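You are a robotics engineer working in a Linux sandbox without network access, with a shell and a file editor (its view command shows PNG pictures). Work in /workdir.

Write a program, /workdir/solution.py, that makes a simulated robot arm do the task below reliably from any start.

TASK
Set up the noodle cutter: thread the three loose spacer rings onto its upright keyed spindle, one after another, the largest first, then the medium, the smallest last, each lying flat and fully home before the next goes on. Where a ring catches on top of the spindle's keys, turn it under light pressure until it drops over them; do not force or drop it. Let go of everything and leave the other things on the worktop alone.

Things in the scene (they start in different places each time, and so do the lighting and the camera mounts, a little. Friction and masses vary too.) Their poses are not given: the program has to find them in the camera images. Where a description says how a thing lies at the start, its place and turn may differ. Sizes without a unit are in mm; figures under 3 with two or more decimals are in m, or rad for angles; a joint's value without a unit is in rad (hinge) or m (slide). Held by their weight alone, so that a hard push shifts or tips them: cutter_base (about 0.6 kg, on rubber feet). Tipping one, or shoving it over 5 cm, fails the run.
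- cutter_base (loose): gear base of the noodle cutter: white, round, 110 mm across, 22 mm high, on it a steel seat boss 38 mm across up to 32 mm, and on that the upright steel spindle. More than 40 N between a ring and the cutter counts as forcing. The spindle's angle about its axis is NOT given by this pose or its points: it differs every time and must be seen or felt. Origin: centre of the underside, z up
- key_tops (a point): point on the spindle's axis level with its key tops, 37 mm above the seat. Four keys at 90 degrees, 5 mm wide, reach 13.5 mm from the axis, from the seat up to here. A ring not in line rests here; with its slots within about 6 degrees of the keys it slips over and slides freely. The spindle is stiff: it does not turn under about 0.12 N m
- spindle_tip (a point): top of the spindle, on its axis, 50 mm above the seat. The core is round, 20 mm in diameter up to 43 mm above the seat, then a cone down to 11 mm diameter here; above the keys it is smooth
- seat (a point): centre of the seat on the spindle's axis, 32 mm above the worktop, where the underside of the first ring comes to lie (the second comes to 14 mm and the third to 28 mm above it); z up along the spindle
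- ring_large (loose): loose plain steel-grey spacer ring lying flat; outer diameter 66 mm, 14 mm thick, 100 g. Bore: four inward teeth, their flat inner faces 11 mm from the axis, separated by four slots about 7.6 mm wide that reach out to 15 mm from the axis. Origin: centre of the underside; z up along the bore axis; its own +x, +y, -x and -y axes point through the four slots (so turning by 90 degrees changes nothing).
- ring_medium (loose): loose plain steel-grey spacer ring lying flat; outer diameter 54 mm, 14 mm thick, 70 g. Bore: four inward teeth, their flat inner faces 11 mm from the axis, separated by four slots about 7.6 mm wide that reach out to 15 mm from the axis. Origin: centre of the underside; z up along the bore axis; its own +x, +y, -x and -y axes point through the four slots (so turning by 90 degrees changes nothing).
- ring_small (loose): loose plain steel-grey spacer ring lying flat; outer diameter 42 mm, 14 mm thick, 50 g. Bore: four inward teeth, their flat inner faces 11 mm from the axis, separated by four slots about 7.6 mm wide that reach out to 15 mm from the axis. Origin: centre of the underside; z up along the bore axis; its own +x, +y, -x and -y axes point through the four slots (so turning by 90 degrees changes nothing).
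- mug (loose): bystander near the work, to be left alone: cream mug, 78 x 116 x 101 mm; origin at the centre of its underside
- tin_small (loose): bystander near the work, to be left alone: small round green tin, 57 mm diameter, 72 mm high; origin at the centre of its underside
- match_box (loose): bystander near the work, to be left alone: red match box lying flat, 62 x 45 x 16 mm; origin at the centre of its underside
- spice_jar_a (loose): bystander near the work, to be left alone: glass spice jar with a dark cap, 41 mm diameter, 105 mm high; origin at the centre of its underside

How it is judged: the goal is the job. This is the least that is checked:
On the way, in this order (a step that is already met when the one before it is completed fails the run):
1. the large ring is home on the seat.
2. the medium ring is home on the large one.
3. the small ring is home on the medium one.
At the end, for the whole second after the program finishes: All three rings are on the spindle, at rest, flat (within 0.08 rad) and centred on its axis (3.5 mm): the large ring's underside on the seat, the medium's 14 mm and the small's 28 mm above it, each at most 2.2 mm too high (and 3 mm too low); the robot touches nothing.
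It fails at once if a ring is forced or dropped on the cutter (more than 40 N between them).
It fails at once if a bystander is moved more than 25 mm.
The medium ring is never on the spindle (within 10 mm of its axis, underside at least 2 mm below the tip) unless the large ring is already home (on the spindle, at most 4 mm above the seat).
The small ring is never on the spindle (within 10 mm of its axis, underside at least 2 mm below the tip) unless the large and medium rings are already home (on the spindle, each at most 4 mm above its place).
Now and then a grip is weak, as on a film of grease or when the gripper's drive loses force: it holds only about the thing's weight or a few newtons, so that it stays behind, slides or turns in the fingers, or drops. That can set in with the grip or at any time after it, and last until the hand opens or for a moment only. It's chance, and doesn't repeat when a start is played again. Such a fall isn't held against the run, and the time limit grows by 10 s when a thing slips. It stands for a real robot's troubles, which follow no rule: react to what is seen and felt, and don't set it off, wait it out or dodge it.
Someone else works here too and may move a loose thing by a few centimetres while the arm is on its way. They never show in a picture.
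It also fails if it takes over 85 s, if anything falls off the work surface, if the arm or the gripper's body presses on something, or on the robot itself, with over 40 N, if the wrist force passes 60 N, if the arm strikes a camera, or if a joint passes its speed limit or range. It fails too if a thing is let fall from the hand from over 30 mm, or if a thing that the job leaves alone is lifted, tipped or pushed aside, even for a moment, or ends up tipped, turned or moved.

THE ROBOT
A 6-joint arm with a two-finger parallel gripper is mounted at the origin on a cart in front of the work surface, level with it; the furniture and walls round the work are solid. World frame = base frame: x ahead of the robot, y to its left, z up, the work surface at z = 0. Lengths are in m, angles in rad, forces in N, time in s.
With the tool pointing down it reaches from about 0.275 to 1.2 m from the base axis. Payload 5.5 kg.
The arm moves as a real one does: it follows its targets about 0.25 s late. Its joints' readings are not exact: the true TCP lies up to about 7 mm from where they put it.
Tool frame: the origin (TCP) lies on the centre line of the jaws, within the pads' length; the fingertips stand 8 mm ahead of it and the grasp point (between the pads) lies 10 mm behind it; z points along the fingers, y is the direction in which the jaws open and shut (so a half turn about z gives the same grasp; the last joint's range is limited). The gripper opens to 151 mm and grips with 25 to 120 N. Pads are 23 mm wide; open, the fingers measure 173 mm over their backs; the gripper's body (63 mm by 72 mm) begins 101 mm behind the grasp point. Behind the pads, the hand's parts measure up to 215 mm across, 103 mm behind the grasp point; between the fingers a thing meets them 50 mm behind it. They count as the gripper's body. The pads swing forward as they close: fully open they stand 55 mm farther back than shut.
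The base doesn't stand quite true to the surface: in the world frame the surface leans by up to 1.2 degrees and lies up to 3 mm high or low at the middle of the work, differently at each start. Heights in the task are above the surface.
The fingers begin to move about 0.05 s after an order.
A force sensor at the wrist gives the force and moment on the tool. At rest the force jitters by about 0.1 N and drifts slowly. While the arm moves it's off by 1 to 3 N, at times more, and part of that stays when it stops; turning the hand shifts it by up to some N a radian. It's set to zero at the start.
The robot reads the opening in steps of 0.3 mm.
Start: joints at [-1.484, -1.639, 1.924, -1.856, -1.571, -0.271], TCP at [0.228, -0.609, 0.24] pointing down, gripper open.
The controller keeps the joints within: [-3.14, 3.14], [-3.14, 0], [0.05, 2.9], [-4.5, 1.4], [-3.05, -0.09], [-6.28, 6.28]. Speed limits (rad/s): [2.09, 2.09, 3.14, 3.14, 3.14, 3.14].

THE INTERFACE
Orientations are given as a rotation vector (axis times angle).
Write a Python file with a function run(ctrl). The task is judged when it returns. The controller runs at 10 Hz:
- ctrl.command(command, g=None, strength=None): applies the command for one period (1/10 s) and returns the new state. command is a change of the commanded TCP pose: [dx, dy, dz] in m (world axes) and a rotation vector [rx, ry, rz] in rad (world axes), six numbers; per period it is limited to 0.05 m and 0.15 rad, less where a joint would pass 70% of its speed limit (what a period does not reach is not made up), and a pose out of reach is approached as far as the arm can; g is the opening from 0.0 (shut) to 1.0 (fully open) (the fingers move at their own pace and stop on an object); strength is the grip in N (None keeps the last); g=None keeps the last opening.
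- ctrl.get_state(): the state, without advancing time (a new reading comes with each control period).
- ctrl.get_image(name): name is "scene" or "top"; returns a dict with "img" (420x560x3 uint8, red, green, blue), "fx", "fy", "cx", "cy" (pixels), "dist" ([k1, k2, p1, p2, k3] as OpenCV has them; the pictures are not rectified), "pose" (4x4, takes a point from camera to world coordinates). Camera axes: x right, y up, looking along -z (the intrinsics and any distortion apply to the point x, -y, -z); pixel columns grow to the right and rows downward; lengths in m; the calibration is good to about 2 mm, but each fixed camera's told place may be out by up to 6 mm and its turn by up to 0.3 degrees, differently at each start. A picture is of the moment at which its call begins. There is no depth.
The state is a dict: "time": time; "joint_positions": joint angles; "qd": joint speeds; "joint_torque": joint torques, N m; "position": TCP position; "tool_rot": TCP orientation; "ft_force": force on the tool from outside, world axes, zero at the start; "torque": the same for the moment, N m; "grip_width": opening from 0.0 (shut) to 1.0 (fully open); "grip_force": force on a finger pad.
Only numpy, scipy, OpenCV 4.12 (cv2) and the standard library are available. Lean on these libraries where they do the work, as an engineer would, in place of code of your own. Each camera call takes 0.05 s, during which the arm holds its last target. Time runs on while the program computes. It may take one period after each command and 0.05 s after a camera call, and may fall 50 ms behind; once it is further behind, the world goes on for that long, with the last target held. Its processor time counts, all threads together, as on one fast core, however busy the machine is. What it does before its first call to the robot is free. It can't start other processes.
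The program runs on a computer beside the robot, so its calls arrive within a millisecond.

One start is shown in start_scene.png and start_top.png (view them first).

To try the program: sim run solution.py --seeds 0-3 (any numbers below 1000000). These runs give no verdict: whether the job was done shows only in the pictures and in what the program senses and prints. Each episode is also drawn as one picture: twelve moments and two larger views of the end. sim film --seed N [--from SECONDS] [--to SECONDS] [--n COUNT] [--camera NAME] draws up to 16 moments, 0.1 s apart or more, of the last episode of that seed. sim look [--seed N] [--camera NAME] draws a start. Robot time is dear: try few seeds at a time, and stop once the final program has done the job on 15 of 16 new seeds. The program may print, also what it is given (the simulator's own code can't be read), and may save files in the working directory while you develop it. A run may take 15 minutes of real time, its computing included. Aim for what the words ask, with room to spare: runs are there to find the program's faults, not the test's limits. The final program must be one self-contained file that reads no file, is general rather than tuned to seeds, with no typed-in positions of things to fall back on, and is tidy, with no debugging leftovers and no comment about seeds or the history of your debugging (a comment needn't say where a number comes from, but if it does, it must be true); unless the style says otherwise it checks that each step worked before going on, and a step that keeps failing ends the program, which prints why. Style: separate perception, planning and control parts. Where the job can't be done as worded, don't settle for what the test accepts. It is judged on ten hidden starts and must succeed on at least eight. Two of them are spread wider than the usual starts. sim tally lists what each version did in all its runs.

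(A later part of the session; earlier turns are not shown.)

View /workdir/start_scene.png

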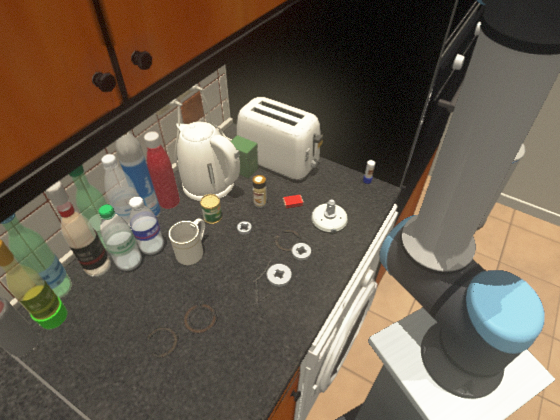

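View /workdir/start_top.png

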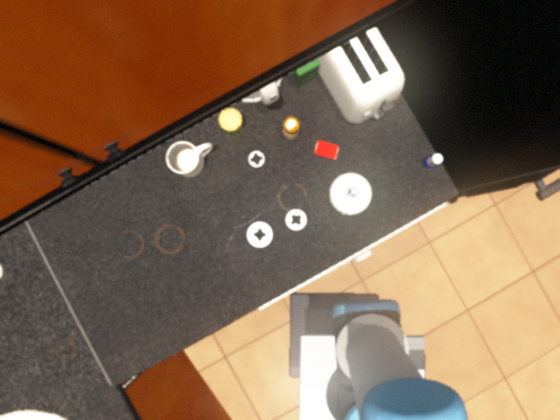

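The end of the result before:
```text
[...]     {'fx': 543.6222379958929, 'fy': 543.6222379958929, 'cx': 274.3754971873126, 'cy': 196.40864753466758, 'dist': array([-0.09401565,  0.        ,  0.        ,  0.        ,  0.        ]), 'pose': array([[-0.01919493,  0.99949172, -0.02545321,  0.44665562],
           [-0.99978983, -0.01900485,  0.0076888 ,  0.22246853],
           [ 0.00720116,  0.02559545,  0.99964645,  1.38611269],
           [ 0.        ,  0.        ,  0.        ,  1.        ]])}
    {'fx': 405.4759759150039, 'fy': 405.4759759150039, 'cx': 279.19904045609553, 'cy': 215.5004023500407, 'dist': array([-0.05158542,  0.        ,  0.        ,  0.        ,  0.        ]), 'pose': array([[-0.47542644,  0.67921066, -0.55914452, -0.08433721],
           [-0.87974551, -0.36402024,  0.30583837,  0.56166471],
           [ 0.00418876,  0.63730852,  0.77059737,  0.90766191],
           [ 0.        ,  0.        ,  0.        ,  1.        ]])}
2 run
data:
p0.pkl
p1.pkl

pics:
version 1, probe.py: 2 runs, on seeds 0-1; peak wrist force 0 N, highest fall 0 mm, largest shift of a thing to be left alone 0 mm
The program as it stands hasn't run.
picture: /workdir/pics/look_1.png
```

```bash
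cd /workdir; for s in 3 4 5 6 7; do sim look --seed $s --camera top; done; cat > v.py <<'E'
import pickle,cv2,numpy as np
rows=[]
for k in (0,1):
    d=pickle.load(open(f'data/p{k}.pkl','rb'))
    t=np.mean([x['img'] for x in d['top']],0).astype(np.uint8)
    s=d['scene'][0]['img']
    print(np.std([x['img'].astype(float) for x in d['top']],0).mean())
    rows.append(np.hstack([cv2.resize(t[90:290,160:420],None,fx=4,fy=4,interpolation=cv2.INTER_CUBIC),cv2.resize(s[130:330,160:400],None,fx=4,fy=4,interpolation=cv2.INTER_CUBIC)]))
cv2.imwrite('v.png',np.vstack(rows)[:,:,::-1])
E
python3 v.py; ls pics
```

View /workdir/pics/look_1.png

View /workdir/v.png

```text
picture: /workdir/pics/look_2.png
picture: /workdir/pics/look_3.png
picture: /workdir/pics/look_4.png
picture: /workdir/pics/look_5.png
picture: /workdir/pics/look_6.png
1.5763745149188164
1.5388151684871232
look_1.png
look_2.png
look_3.png
look_4.png
look_5.png
look_6.png
```

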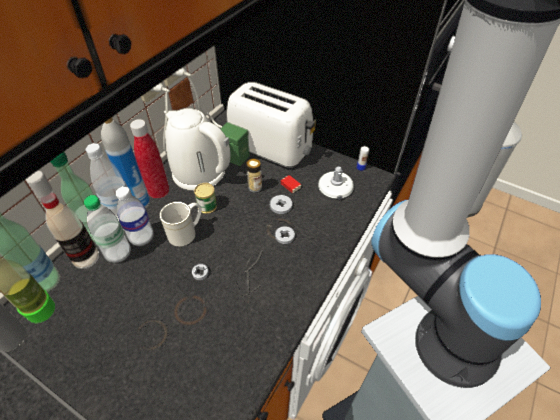

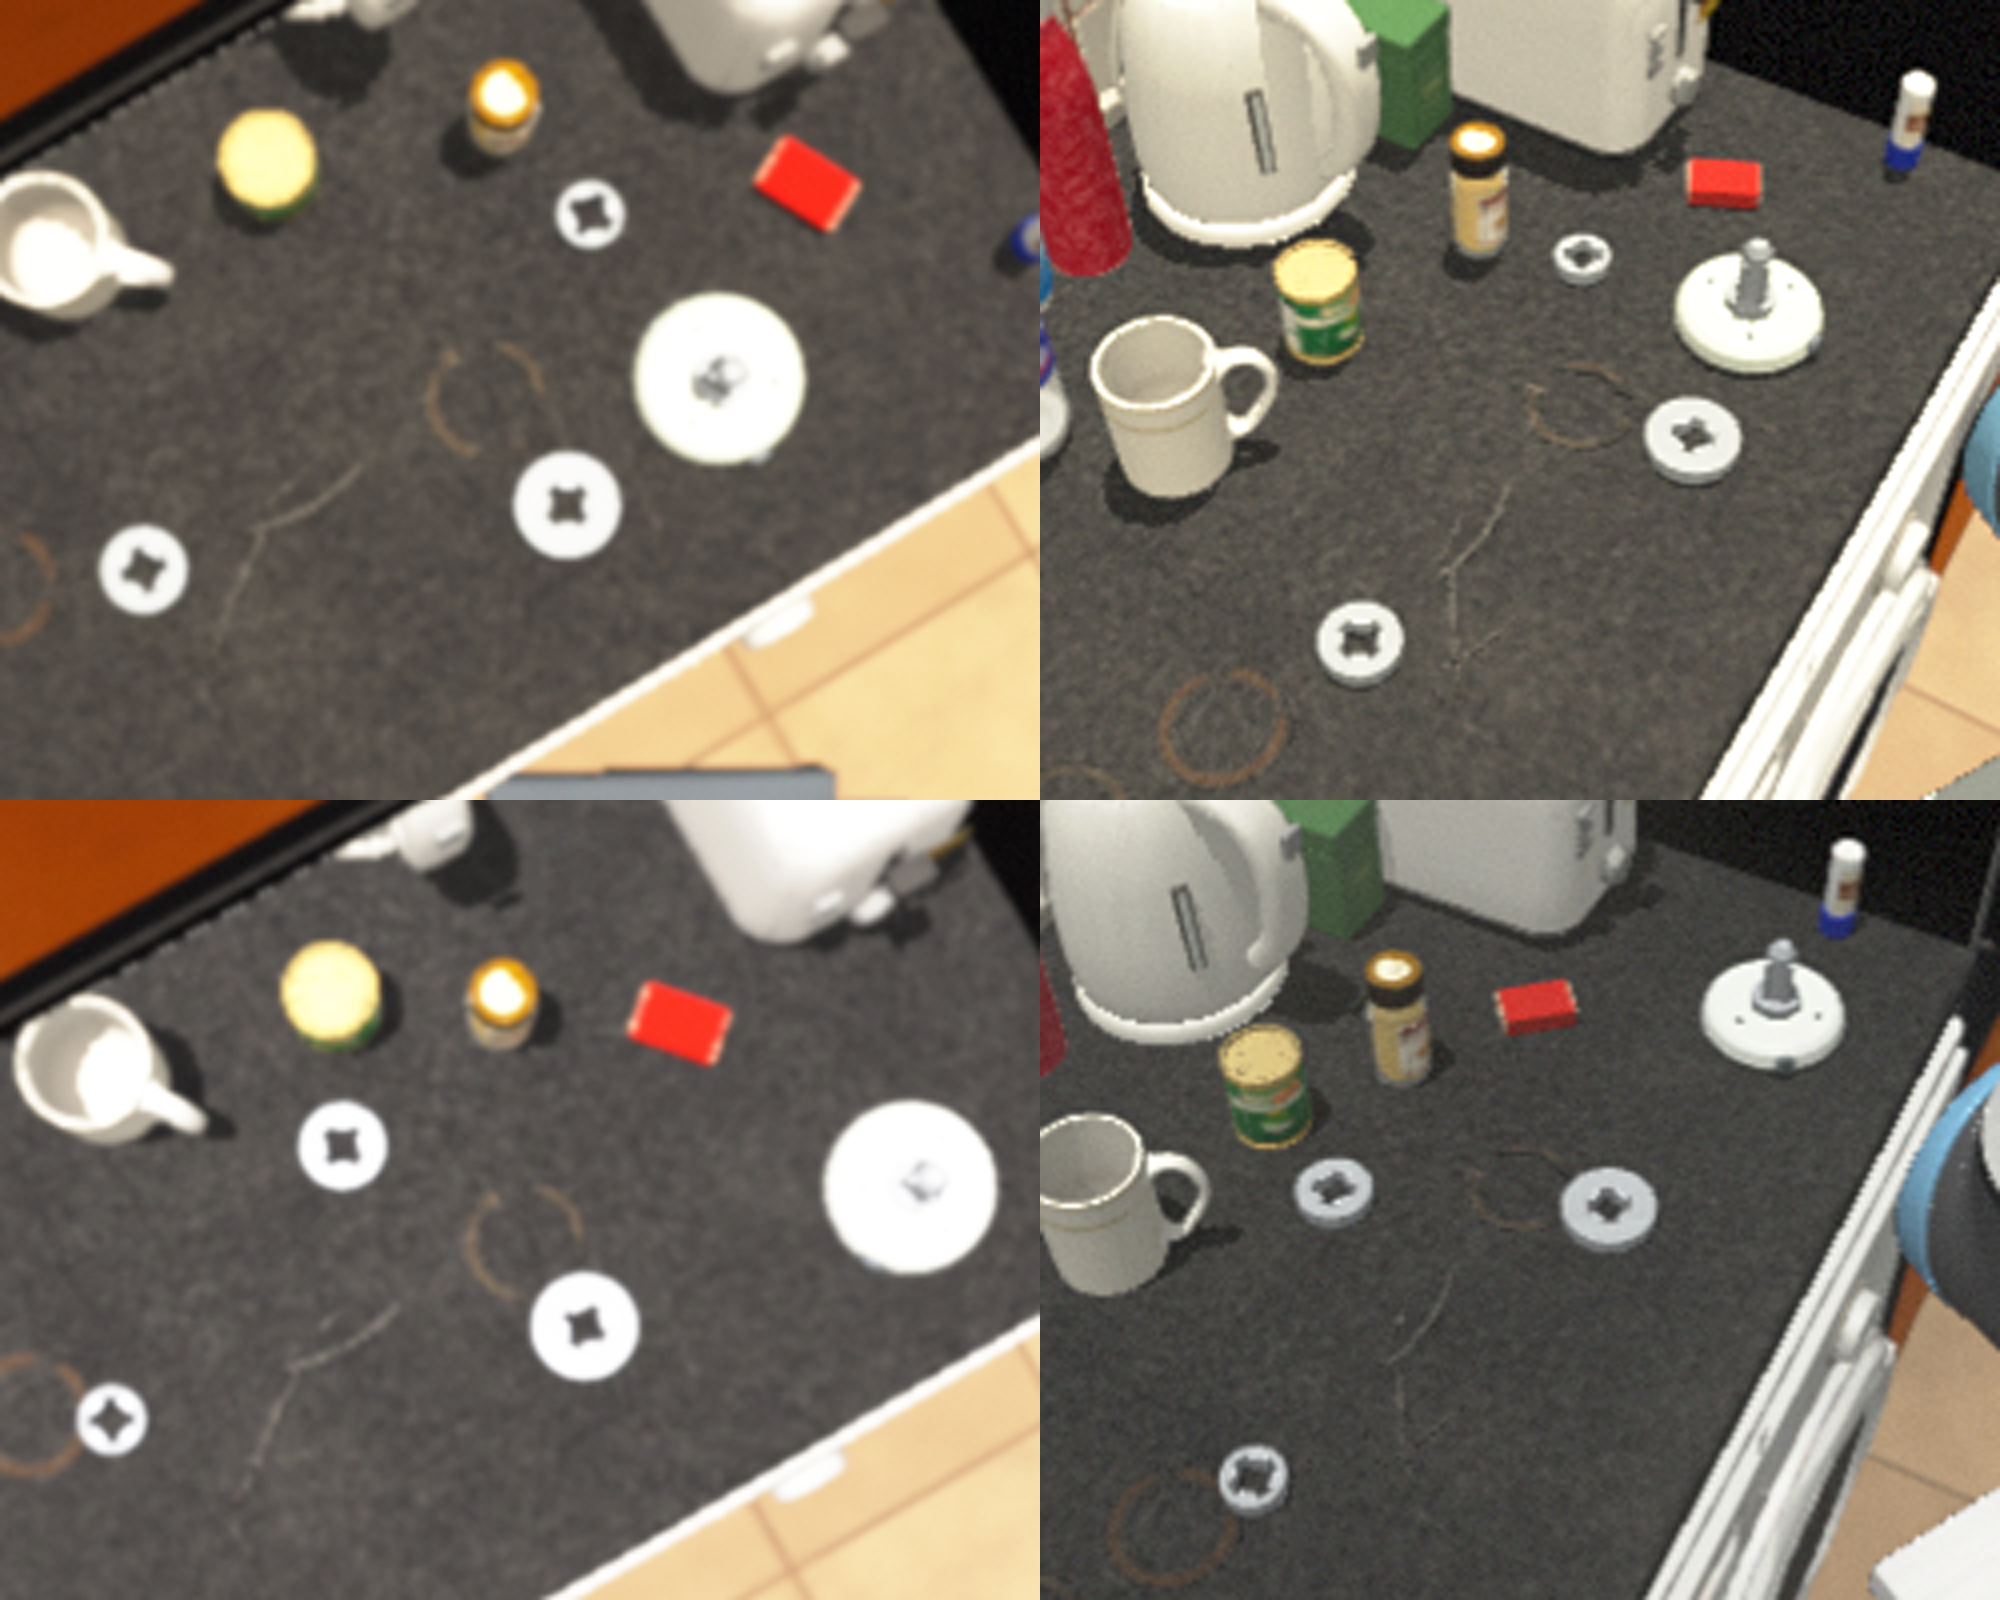

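```bash
cd /workdir; for s in 8 9 10 11 12 13 14; do sim look --seed $s --camera top >/dev/null; done; cat > v.py <<'E'
import pickle,cv2,numpy as np
ims=[cv2.imread(f'pics/look_{i}.png') for i in range(2,14)]
print(ims[0].shape)
ims=[cv2.resize(i[40:320,100:480],None,fx=1.5,fy=1.5) for i in ims]
cv2.imwrite('v.png',np.vstack([np.hstack(ims[i:i+3]) for i in range(0,12,3)]))
d=pickle.load(open('data/p0.pkl','rb'))
# ortho
out=[]
for n in ('top','scene'):
    c=d[n][0]
    xs=np.arange(1.0,-0.2,-0.0015); ys=np.arange(0.8,-0.7,-0.0015)
    X,Y=np.meshgrid(xs,ys,indexing='ij')
    P=np.stack([X,Y,0*X],-1)
    q=(P-c['pose'][:3,3])@c['pose'][:3,:3]
    x=q[...,0]/-q[...,2];y=-q[...,1]/-q[...,2];r=1+c['dist'][0]*np.minimum(x*x+y*y,1.5)
    o=cv2.remap(c['img'],(c['fx']*x*r+c['cx']).astype('f'),(c['fy']*y*r+c['cy']).astype('f'),cv2.INTER_CUBIC)
    for v in np.arange(-.7,1.0,.1):
        i=int((1-v)/.0015);j=int((.8-v)/.0015)
        cv2.line(o,(0,i),(2000,i),(0,255,0),1);cv2.putText(o,'%.1f'%v,(0,i),0,.5,(255,255,0))
        cv2.line(o,(j,0),(j,2000),(0,255,0),1);cv2.putText(o,'%.1f'%v,(j,15),0,.5,(255,255,0))
    out.append(o)
cv2.imwrite('o.png',np.vstack(out)[:,:,::-1])
E
python3 v.py
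```

View /workdir/v.png

View /workdir/o.png

```text
(420, 560, 3)
```

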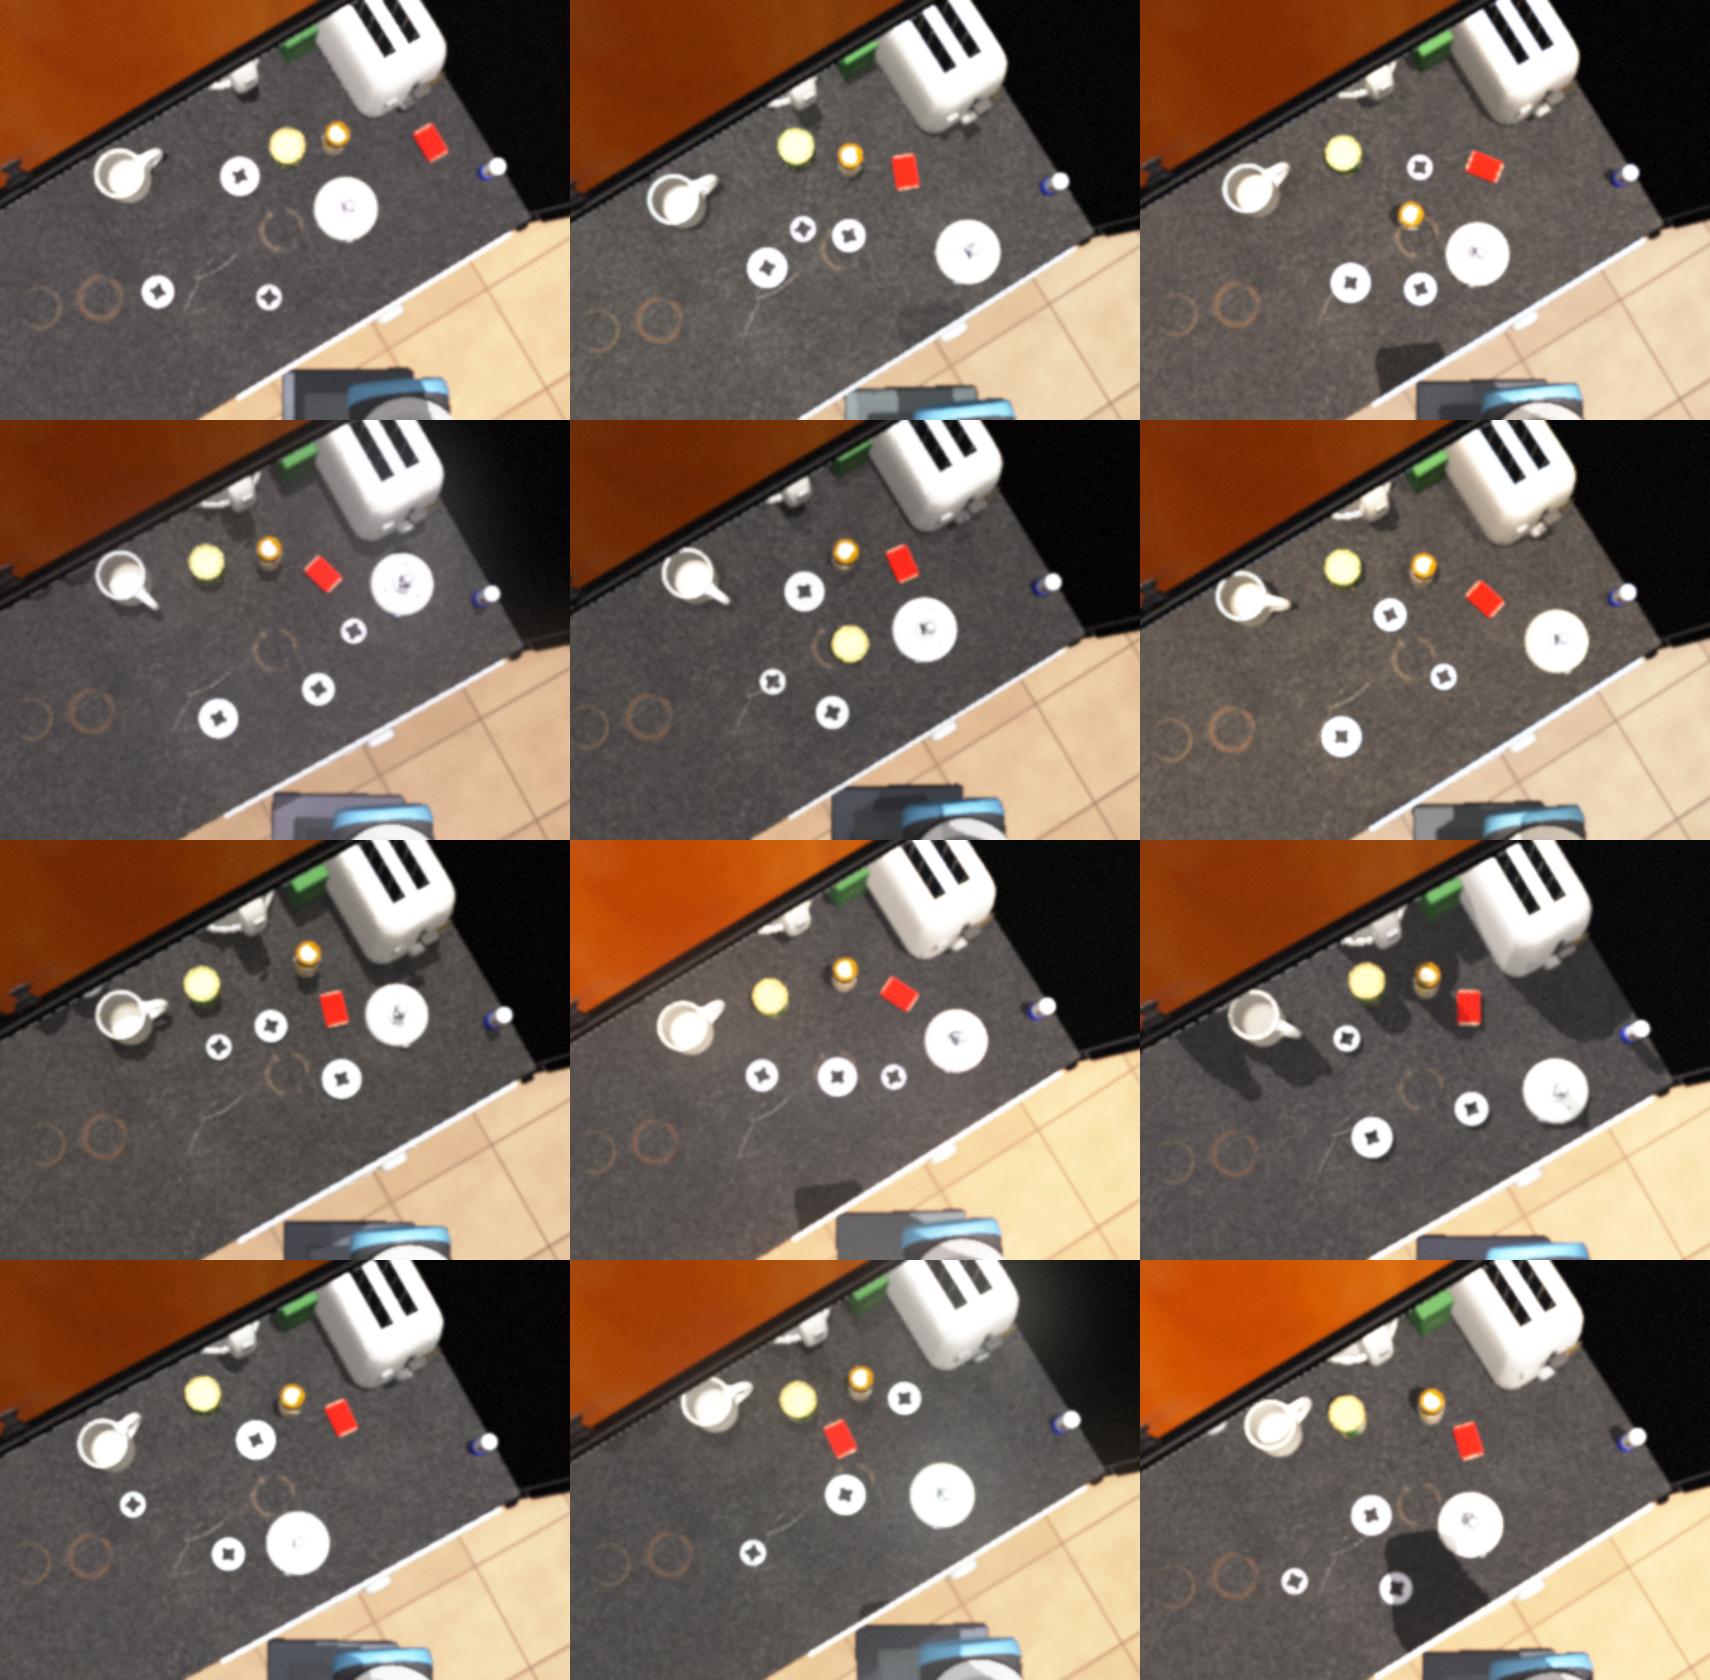

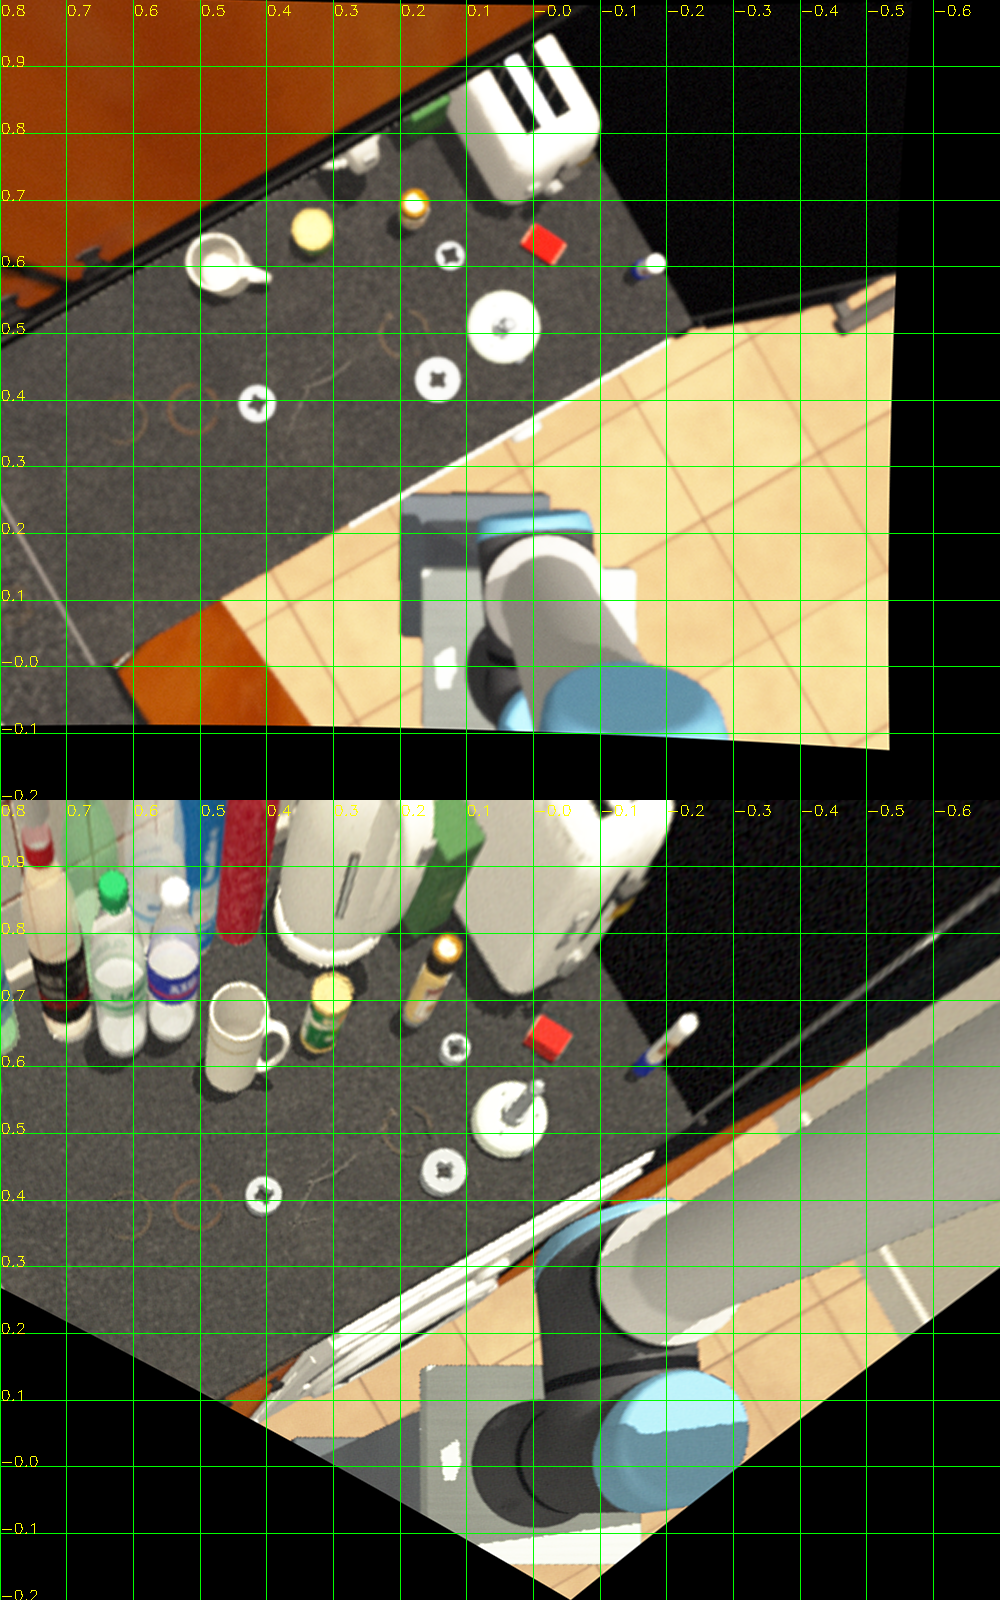

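```bash
cd /workdir; cat > v.py <<'E'
import pickle,cv2,numpy as np
d=pickle.load(open('data/p0.pkl','rb'))
g=lambda i:(255*(i/255.)**.5).astype(np.uint8)
a=np.vstack([cv2.resize(g(np.mean([x['img'] for x in d[n]],0)),None,fx=2,fy=2,interpolation=cv2.INTER_CUBIC) for n in('top','scene')])
cv2.imwrite('v.png',a[:,:,::-1])
def fk(q):
    D=[.1807,0,0,.17415,.11985,.11655];A=[0,-.6127,-.57155,0,0,0];al=[np.pi/2,0,0,np.pi/2,-np.pi/2,0]
    T=np.diag([-1.,-1,1,1])
    for t,dd,aa,l in zip(q,D,A,al):
        c,s,cl,sl=np.cos(t),np.sin(t),np.cos(l),np.sin(l)
        T=T@np.array([[c,-s*cl,s*sl,aa*c],[s,c*cl,-c*sl,aa*s],[0,sl,cl,dd],[0,0,0,1]]);print(T[:3,3].round(4))
    return T
print(fk(d['s']['joint_positions']))
from scipy.spatial.transform import Rotation as R
print(R.from_rotvec(d['s']['tool_rot']).as_matrix())
E
python3 v.py
```

View /workdir/v.png

```text
[0.     0.     0.1807]
[-0.0036  0.0414  0.792 ]
[ 0.0439 -0.5049  0.631 ]
[ 0.2174 -0.4898  0.631 ]
[ 0.2278 -0.6092  0.631 ]
[ 0.2278 -0.6092  0.5145]
[[-9.36672677e-01 -3.50206078e-01  1.37121370e-06  2.27822914e-01]
 [-3.50206078e-01  9.36672677e-01 -4.19117270e-06 -6.09238633e-01]
 [ 1.83395741e-07 -4.40596432e-06 -1.00000000e+00  5.14463215e-01]
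 [ 0.00000000e+00  0.00000000e+00  0.00000000e+00  1.00000000e+00]]
[[ 3.50206078e-01 -9.36672677e-01  1.37121370e-06]
 [-9.36672677e-01 -3.50206078e-01 -4.19117270e-06]
 [ 4.40596432e-06  1.83395741e-07 -1.00000000e+00]]
```

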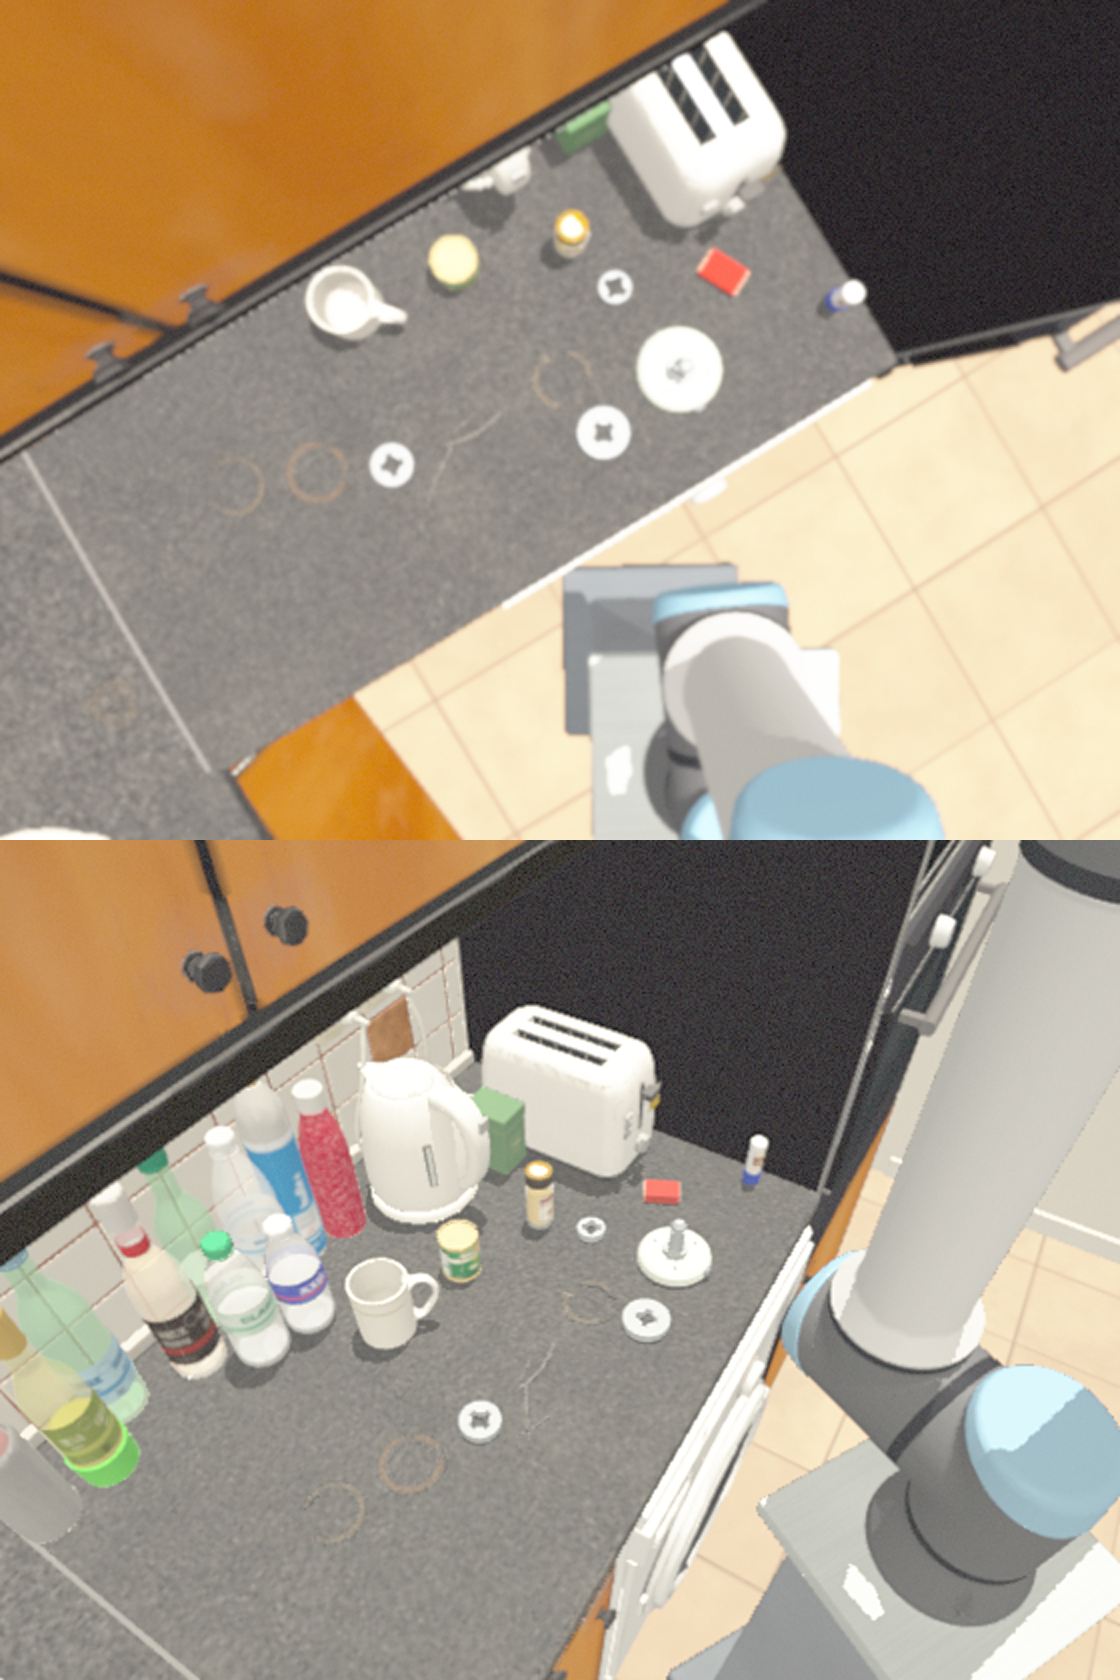

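```bash
cd /workdir; cat > v.py <<'E'
import pickle,cv2,numpy as np
d=pickle.load(open('data/p0.pkl','rb'))
def ray(n,u,v):
    c=d[n][0];K=np.array([[c['fx'],0,c['cx']],[0,c['fy'],c['cy']],[0,0,1]])
    x,y=cv2.undistortPoints(np.array([[[u/2-.25,v/2-.25]]]),K,c['dist'])[0,0]
    r=c['pose'][:3,:3]@[x,-y,-1];return c['pose'][:3,3],r/np.linalg.norm(r)
def tri(a,b):
    A=0;B=0
    for o,r in(ray('top',*a),ray('scene',b[0],b[1]-840)):
        M=np.eye(3)-np.outer(r,r);A=A+M;B=B+M@o
    p=np.linalg.solve(A,B);print(p.round(3),'n',p[:2]@[.862,.507],'t',p[:2]@[-.507,.862])
tri((103,352),(212,972));tri((195,294),(290,926));tri((172,331),(253,1008));tri((1062,365),(930,1030));tri((897,360),(822,1192));tri((853,292),(758,1142));tri((685,222),(610,1150));tri((720,35),(528,1008))
tri((572,226),(538,1168));tri((454,258),(458,1236))
E
python3 v.py
```

```text
[0.501 0.534 0.606] n 0.7023413342374677 t 0.2061006117116343
[0.541 0.465 0.605] n 0.7024021934894449 t 0.12676119075214887
[0.521 0.506 0.555] n 0.7060143956400113 t 0.1719571345755526
[ 0.493 -0.315  0.296] n 0.2657313614876973 t -0.5213895157941393
[ 0.515 -0.236  0.01 ] n 0.32416561848213166 t -0.46468796114065514
[ 0.597 -0.158  0.082] n 0.4340563911343137 t -0.4388064859263088
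[0.687 0.048 0.081] n 0.616322369293206 t -0.3070045904881738
[0.883 0.049 0.216] n 0.7861682063778531 t -0.4051578078197109
[0.676 0.182 0.112] n 0.6745551094182389 t -0.18608868002134524
[0.646 0.324 0.071] n 0.7212727178089915 t -0.04855911669049333
```

```bash
cd /workdir; cat > probe2.py <<'E'
import numpy as np, pickle
from scipy.spatial.transform import Rotation as R
def run(ctrl):
    log=[];ims=[]
    s=ctrl.get_state(); P=s['position'].copy(); M=R.from_rotvec(s['tool_rot']).as_matrix()
    st={'p':P,'yaw':np.arctan2(M[1,0],M[0,0]),'s':s,'tag':''}
    def step(p,yaw,g=None,k=None):
        s=ctrl.command(np.r_[p-st['p'],0,0,yaw-st['yaw']],g,k); st.update(p=np.array(p),yaw=yaw,s=s)
        log.append(dict(s,cp=np.array(p),cy=yaw,tag=st['tag'])); return s
    def wait(n,g=None,k=None):
        for i in range(n): step(st['p'],st['yaw'],g,k)
    def move(p,yaw=None,v=.3,g=None):
        yaw=st['yaw'] if yaw is None else yaw
        p0,y0=st['p'].copy(),st['yaw'];p=np.array(p)
        n=int(np.ceil(max(np.linalg.norm(p-p0)/v,abs(yaw-y0)/1.2,.2)*15))
        for i in range(1,n+1):
            u=i/n;u=u*u*(3-2*u);step(p0+(p-p0)*u,y0+(yaw-y0)*u,g)
    def snap(t):
        ims.append((t,st['s'],ctrl.get_image('scene'),ctrl.get_image('top'))); wait(1)
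    def touch(v,thr=3):
        f0=st['s']['ft_force'][2]
        while st['s']['ft_force'][2]-f0<thr and st['p'][2]>-.03: step(st['p']-[0,0,v*.1],st['yaw'])
    snap('start')
    a0=np.arctan2(P[1],P[0]);r0=np.hypot(*P[:2]);y0=st['yaw']
    st['tag']='swing'
    for i in range(1,36):
        u=i/35;u=u*u*(3-2*u);w=min(1,i/14);w=w*w*(3-2*w)
        a=a0+(.35-a0)*u;r=r0+(.4-r0)*w
        step(np.array([r*np.cos(a),r*np.sin(a),.24-.07*u]),y0+(-.65-y0)*u,.6)
    wait(8);snap('arrive')
    st['tag']='m';move([.40,.26,.06]);wait(8);snap('hover')
    for g,z in((.02,.025),(.45,.018),(.7,.008)):
        st['tag']='m';wait(1,g);move([.40,.26,z],v=.05);wait(10)
        st['tag']='touch%.2f'%g;touch(.006);wait(6);snap('touch%.2f'%g)
        st['tag']='m';move([.40,.26,.035])
    move([.40,.26,.06]);move([.432,.141,.06],g=.65);wait(6);snap('above')
    zt=[l for l in log if l['tag']=='touch0.45'][-1]['position'][2]
    move([.432,.141,zt+.003],v=.06);wait(6);snap('around')
    st['tag']='close';wait(15,0,40);snap('closed')
    st['tag']='lift';move([.432,.141,.12]);wait(8);snap('lift')
    for y in(-1.3,0.,.9):
        move(st['p'],y);wait(8);snap('yaw%.1f'%y)
    move([.508,.04,.11],-.65);wait(8);snap('over')
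    move([.508,.04,.097],-.65);wait(8)
    st['tag']='down';f0=st['s']['ft_force'].copy()
    while np.linalg.norm(st['s']['ft_force']-f0)<4 and st['p'][2]>.04: step(st['p']-[0,0,.0005],st['yaw'])
    wait(8);snap('contact')
    pickle.dump((log,ims),open('/workdir/data/e1.pkl','wb'))
E
sim run probe2.py --seeds 0; cat > v.py <<'E'
import pickle,cv2,numpy as np
np.set_printoptions(precision=2,suppress=True,linewidth=200)
log,ims=pickle.load(open('data/e1.pkl','rb'))
for i,l in enumerate(log):
    t=l['tag']
    if (t=='swing' and i%3==0) or t=='close' or (t.startswith('touch') and log[min(i+13,len(log)-1)]['tag']!=t) or (t=='down' and i>len(log)-25) or i%12==0:
        print('%.2f'%l['time'],t,l['cp']*1e3,(l['position']-l['cp'])*1e3,l['ft_force'],l['torque']*1e3,'%.1f %.1f'%(l['grip_width']*151,l['grip_force']))
a=[cv2.putText(cv2.resize(i[2]['img'][110:330,190:410],None,fx=2,fy=2,interpolation=cv2.INTER_CUBIC),i[0],(5,20),0,.7,(255,255,0),2) for i in ims[1:]]
b=[cv2.putText(i[3]['img'][60:380,140:460].copy(),i[0],(5,20),0,.7,(255,255,0),2) for i in ims[1:]]
for n,x in(('v',a),('o',b)):
    x+=[0*x[0]]*(16-len(x));cv2.imwrite(n+'.png',np.vstack([np.hstack(x[i:i+4]) for i in range(0,16,4)])[:,:,::-1])
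E
python3 v.py
```

View /workdir/v.png

View /workdir/o.png

```text
seed 0: stopped at 11.01 s: the force at the wrist passed 60 N (11.01 s)
  peaks (forces smoothed over 0.04 s; joint_speed as a share of its limit): {'wrist_N': 60.01, 'joint_speed': 0.32}
seed 0 drawn, picture: /workdir/pics/film_3_0.png
1 run
Traceback (most recent call last):
  File "/workdir/v.py", line 3, in <module>
    log,ims=pickle.load(open('data/e1.pkl','rb'))
                        ~~~~^^^^^^^^^^^^^^^^^^^^
FileNotFoundError: [Errno 2] No such file or directory: 'data/e1.pkl'
```

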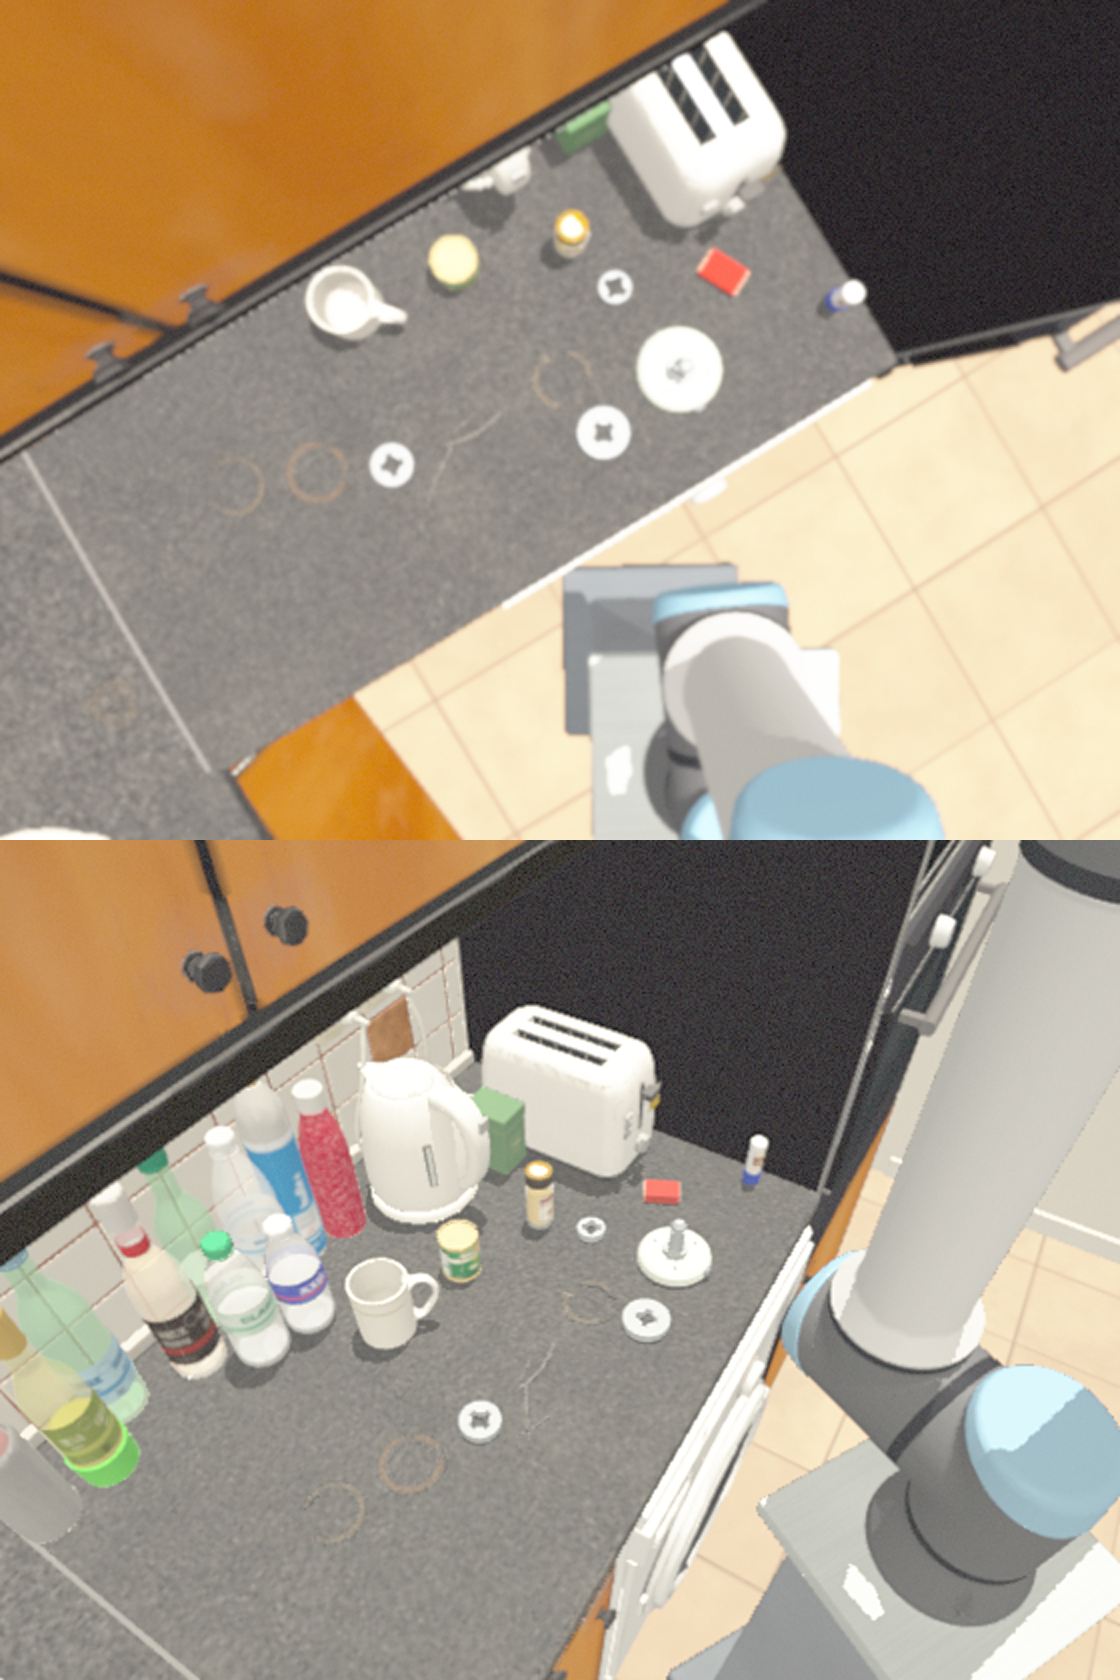

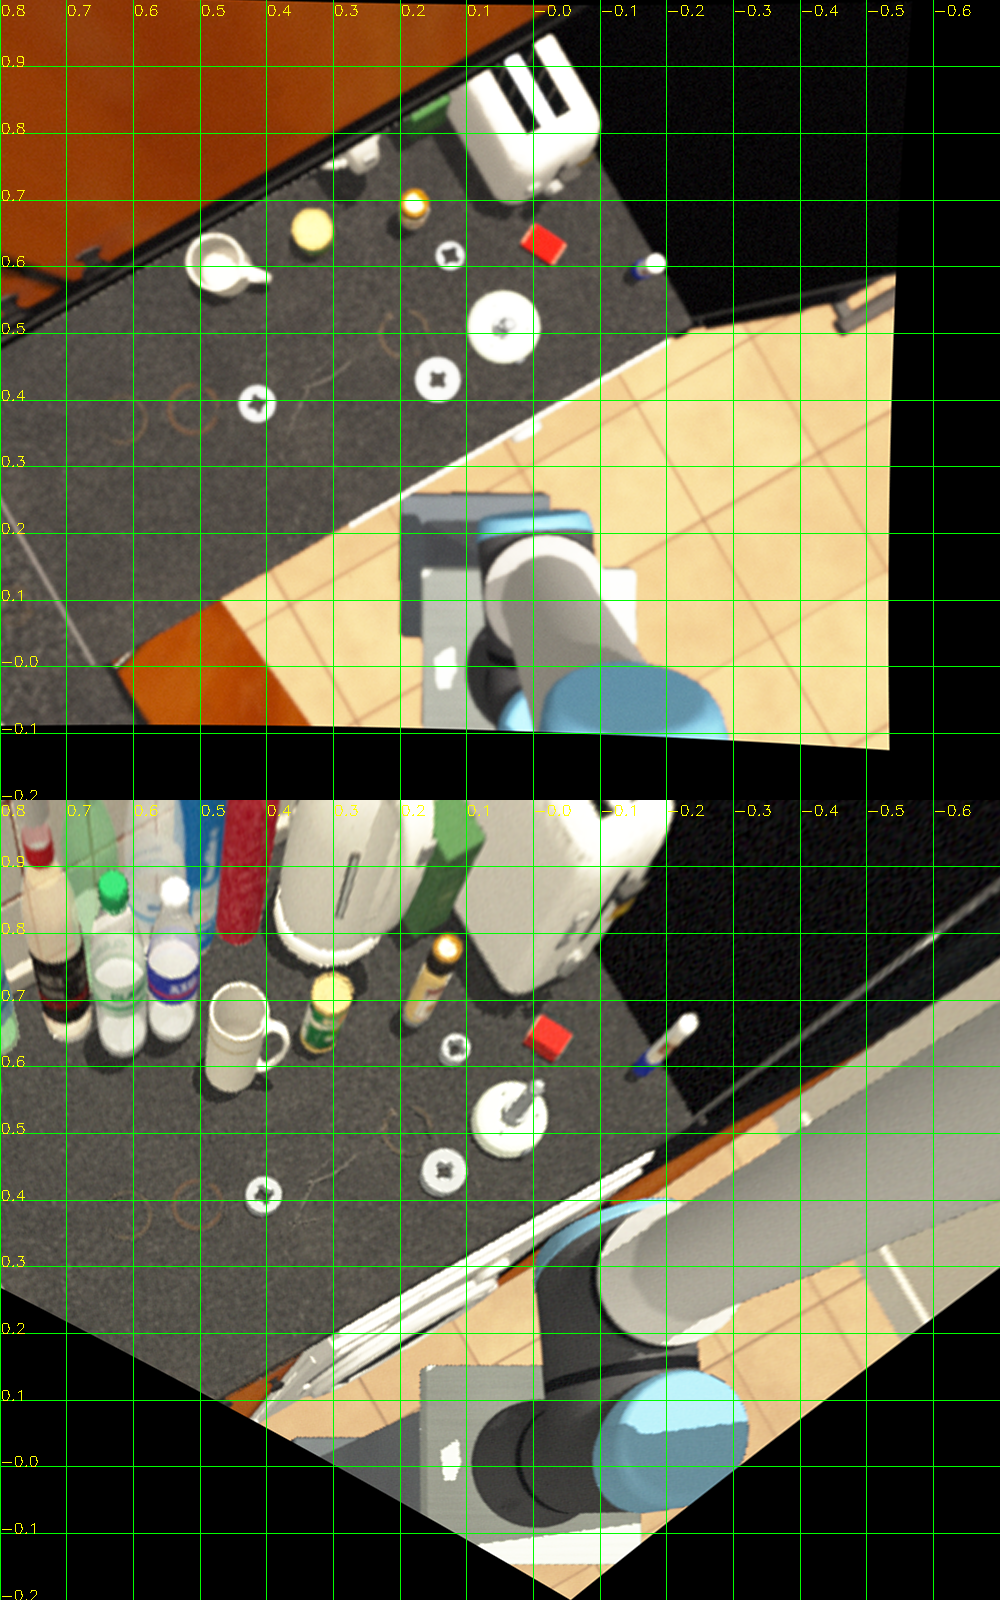

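```bash
cd /workdir; python3 - <<'E'
s=open('probe2.py').read()
s=s.replace("log.append(dict(s,cp=np.array(p),cy=yaw,tag=st['tag'])); return s","log.append(dict(s,cp=np.array(p),cy=yaw,tag=st['tag'])); pickle.dump(('l',log[-1]),F); F.flush(); return s")
s=s.replace("log=[];ims=[]","log=[];ims=[];F=open('/workdir/data/e1.pkl','wb')")
s=s.replace("ctrl.get_image('top'))); wait(1)","ctrl.get_image('top'))); pickle.dump(('i',ims[-1]),F); wait(1)")
s=s.replace("    pickle.dump((log,ims),open('/workdir/data/e1.pkl','wb'))\n","")
s=s.replace("touch(.006);wait(6)","touch(.002,2);wait(1);step(st['p']+[0,0,.0003],st['yaw']);wait(5)").replace("((.02,.025),(.45,.018),(.7,.008))","((.45,.012),(.7,.002),(.1,.016))").replace("[0,0,.0005]","[0,0,.0002]").replace(".097",".092")
open('probe2.py','w').write(s)
s=open('v.py').read()
s=s.replace("log,ims=pickle.load(open('data/e1.pkl','rb'))","from ld import load\nlog,ims=load('data/e1.pkl')")
open('v.py','w').write(s)
open('ld.py','w').write('''import pickle
def load(f):
    F=open(f,'rb');o={'l':[],'i':[]}
    while True:
        try:k,v=pickle.load(F)
        except Exception: break
        o[k].append(v)
    return o['l'],o['i']
''')
E
sim film --seed 0 --from 8 --to 11 --n 6
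```

View /workdir/pics/film_3_0.png

```text
picture: /workdir/pics/part_0_0.png
```

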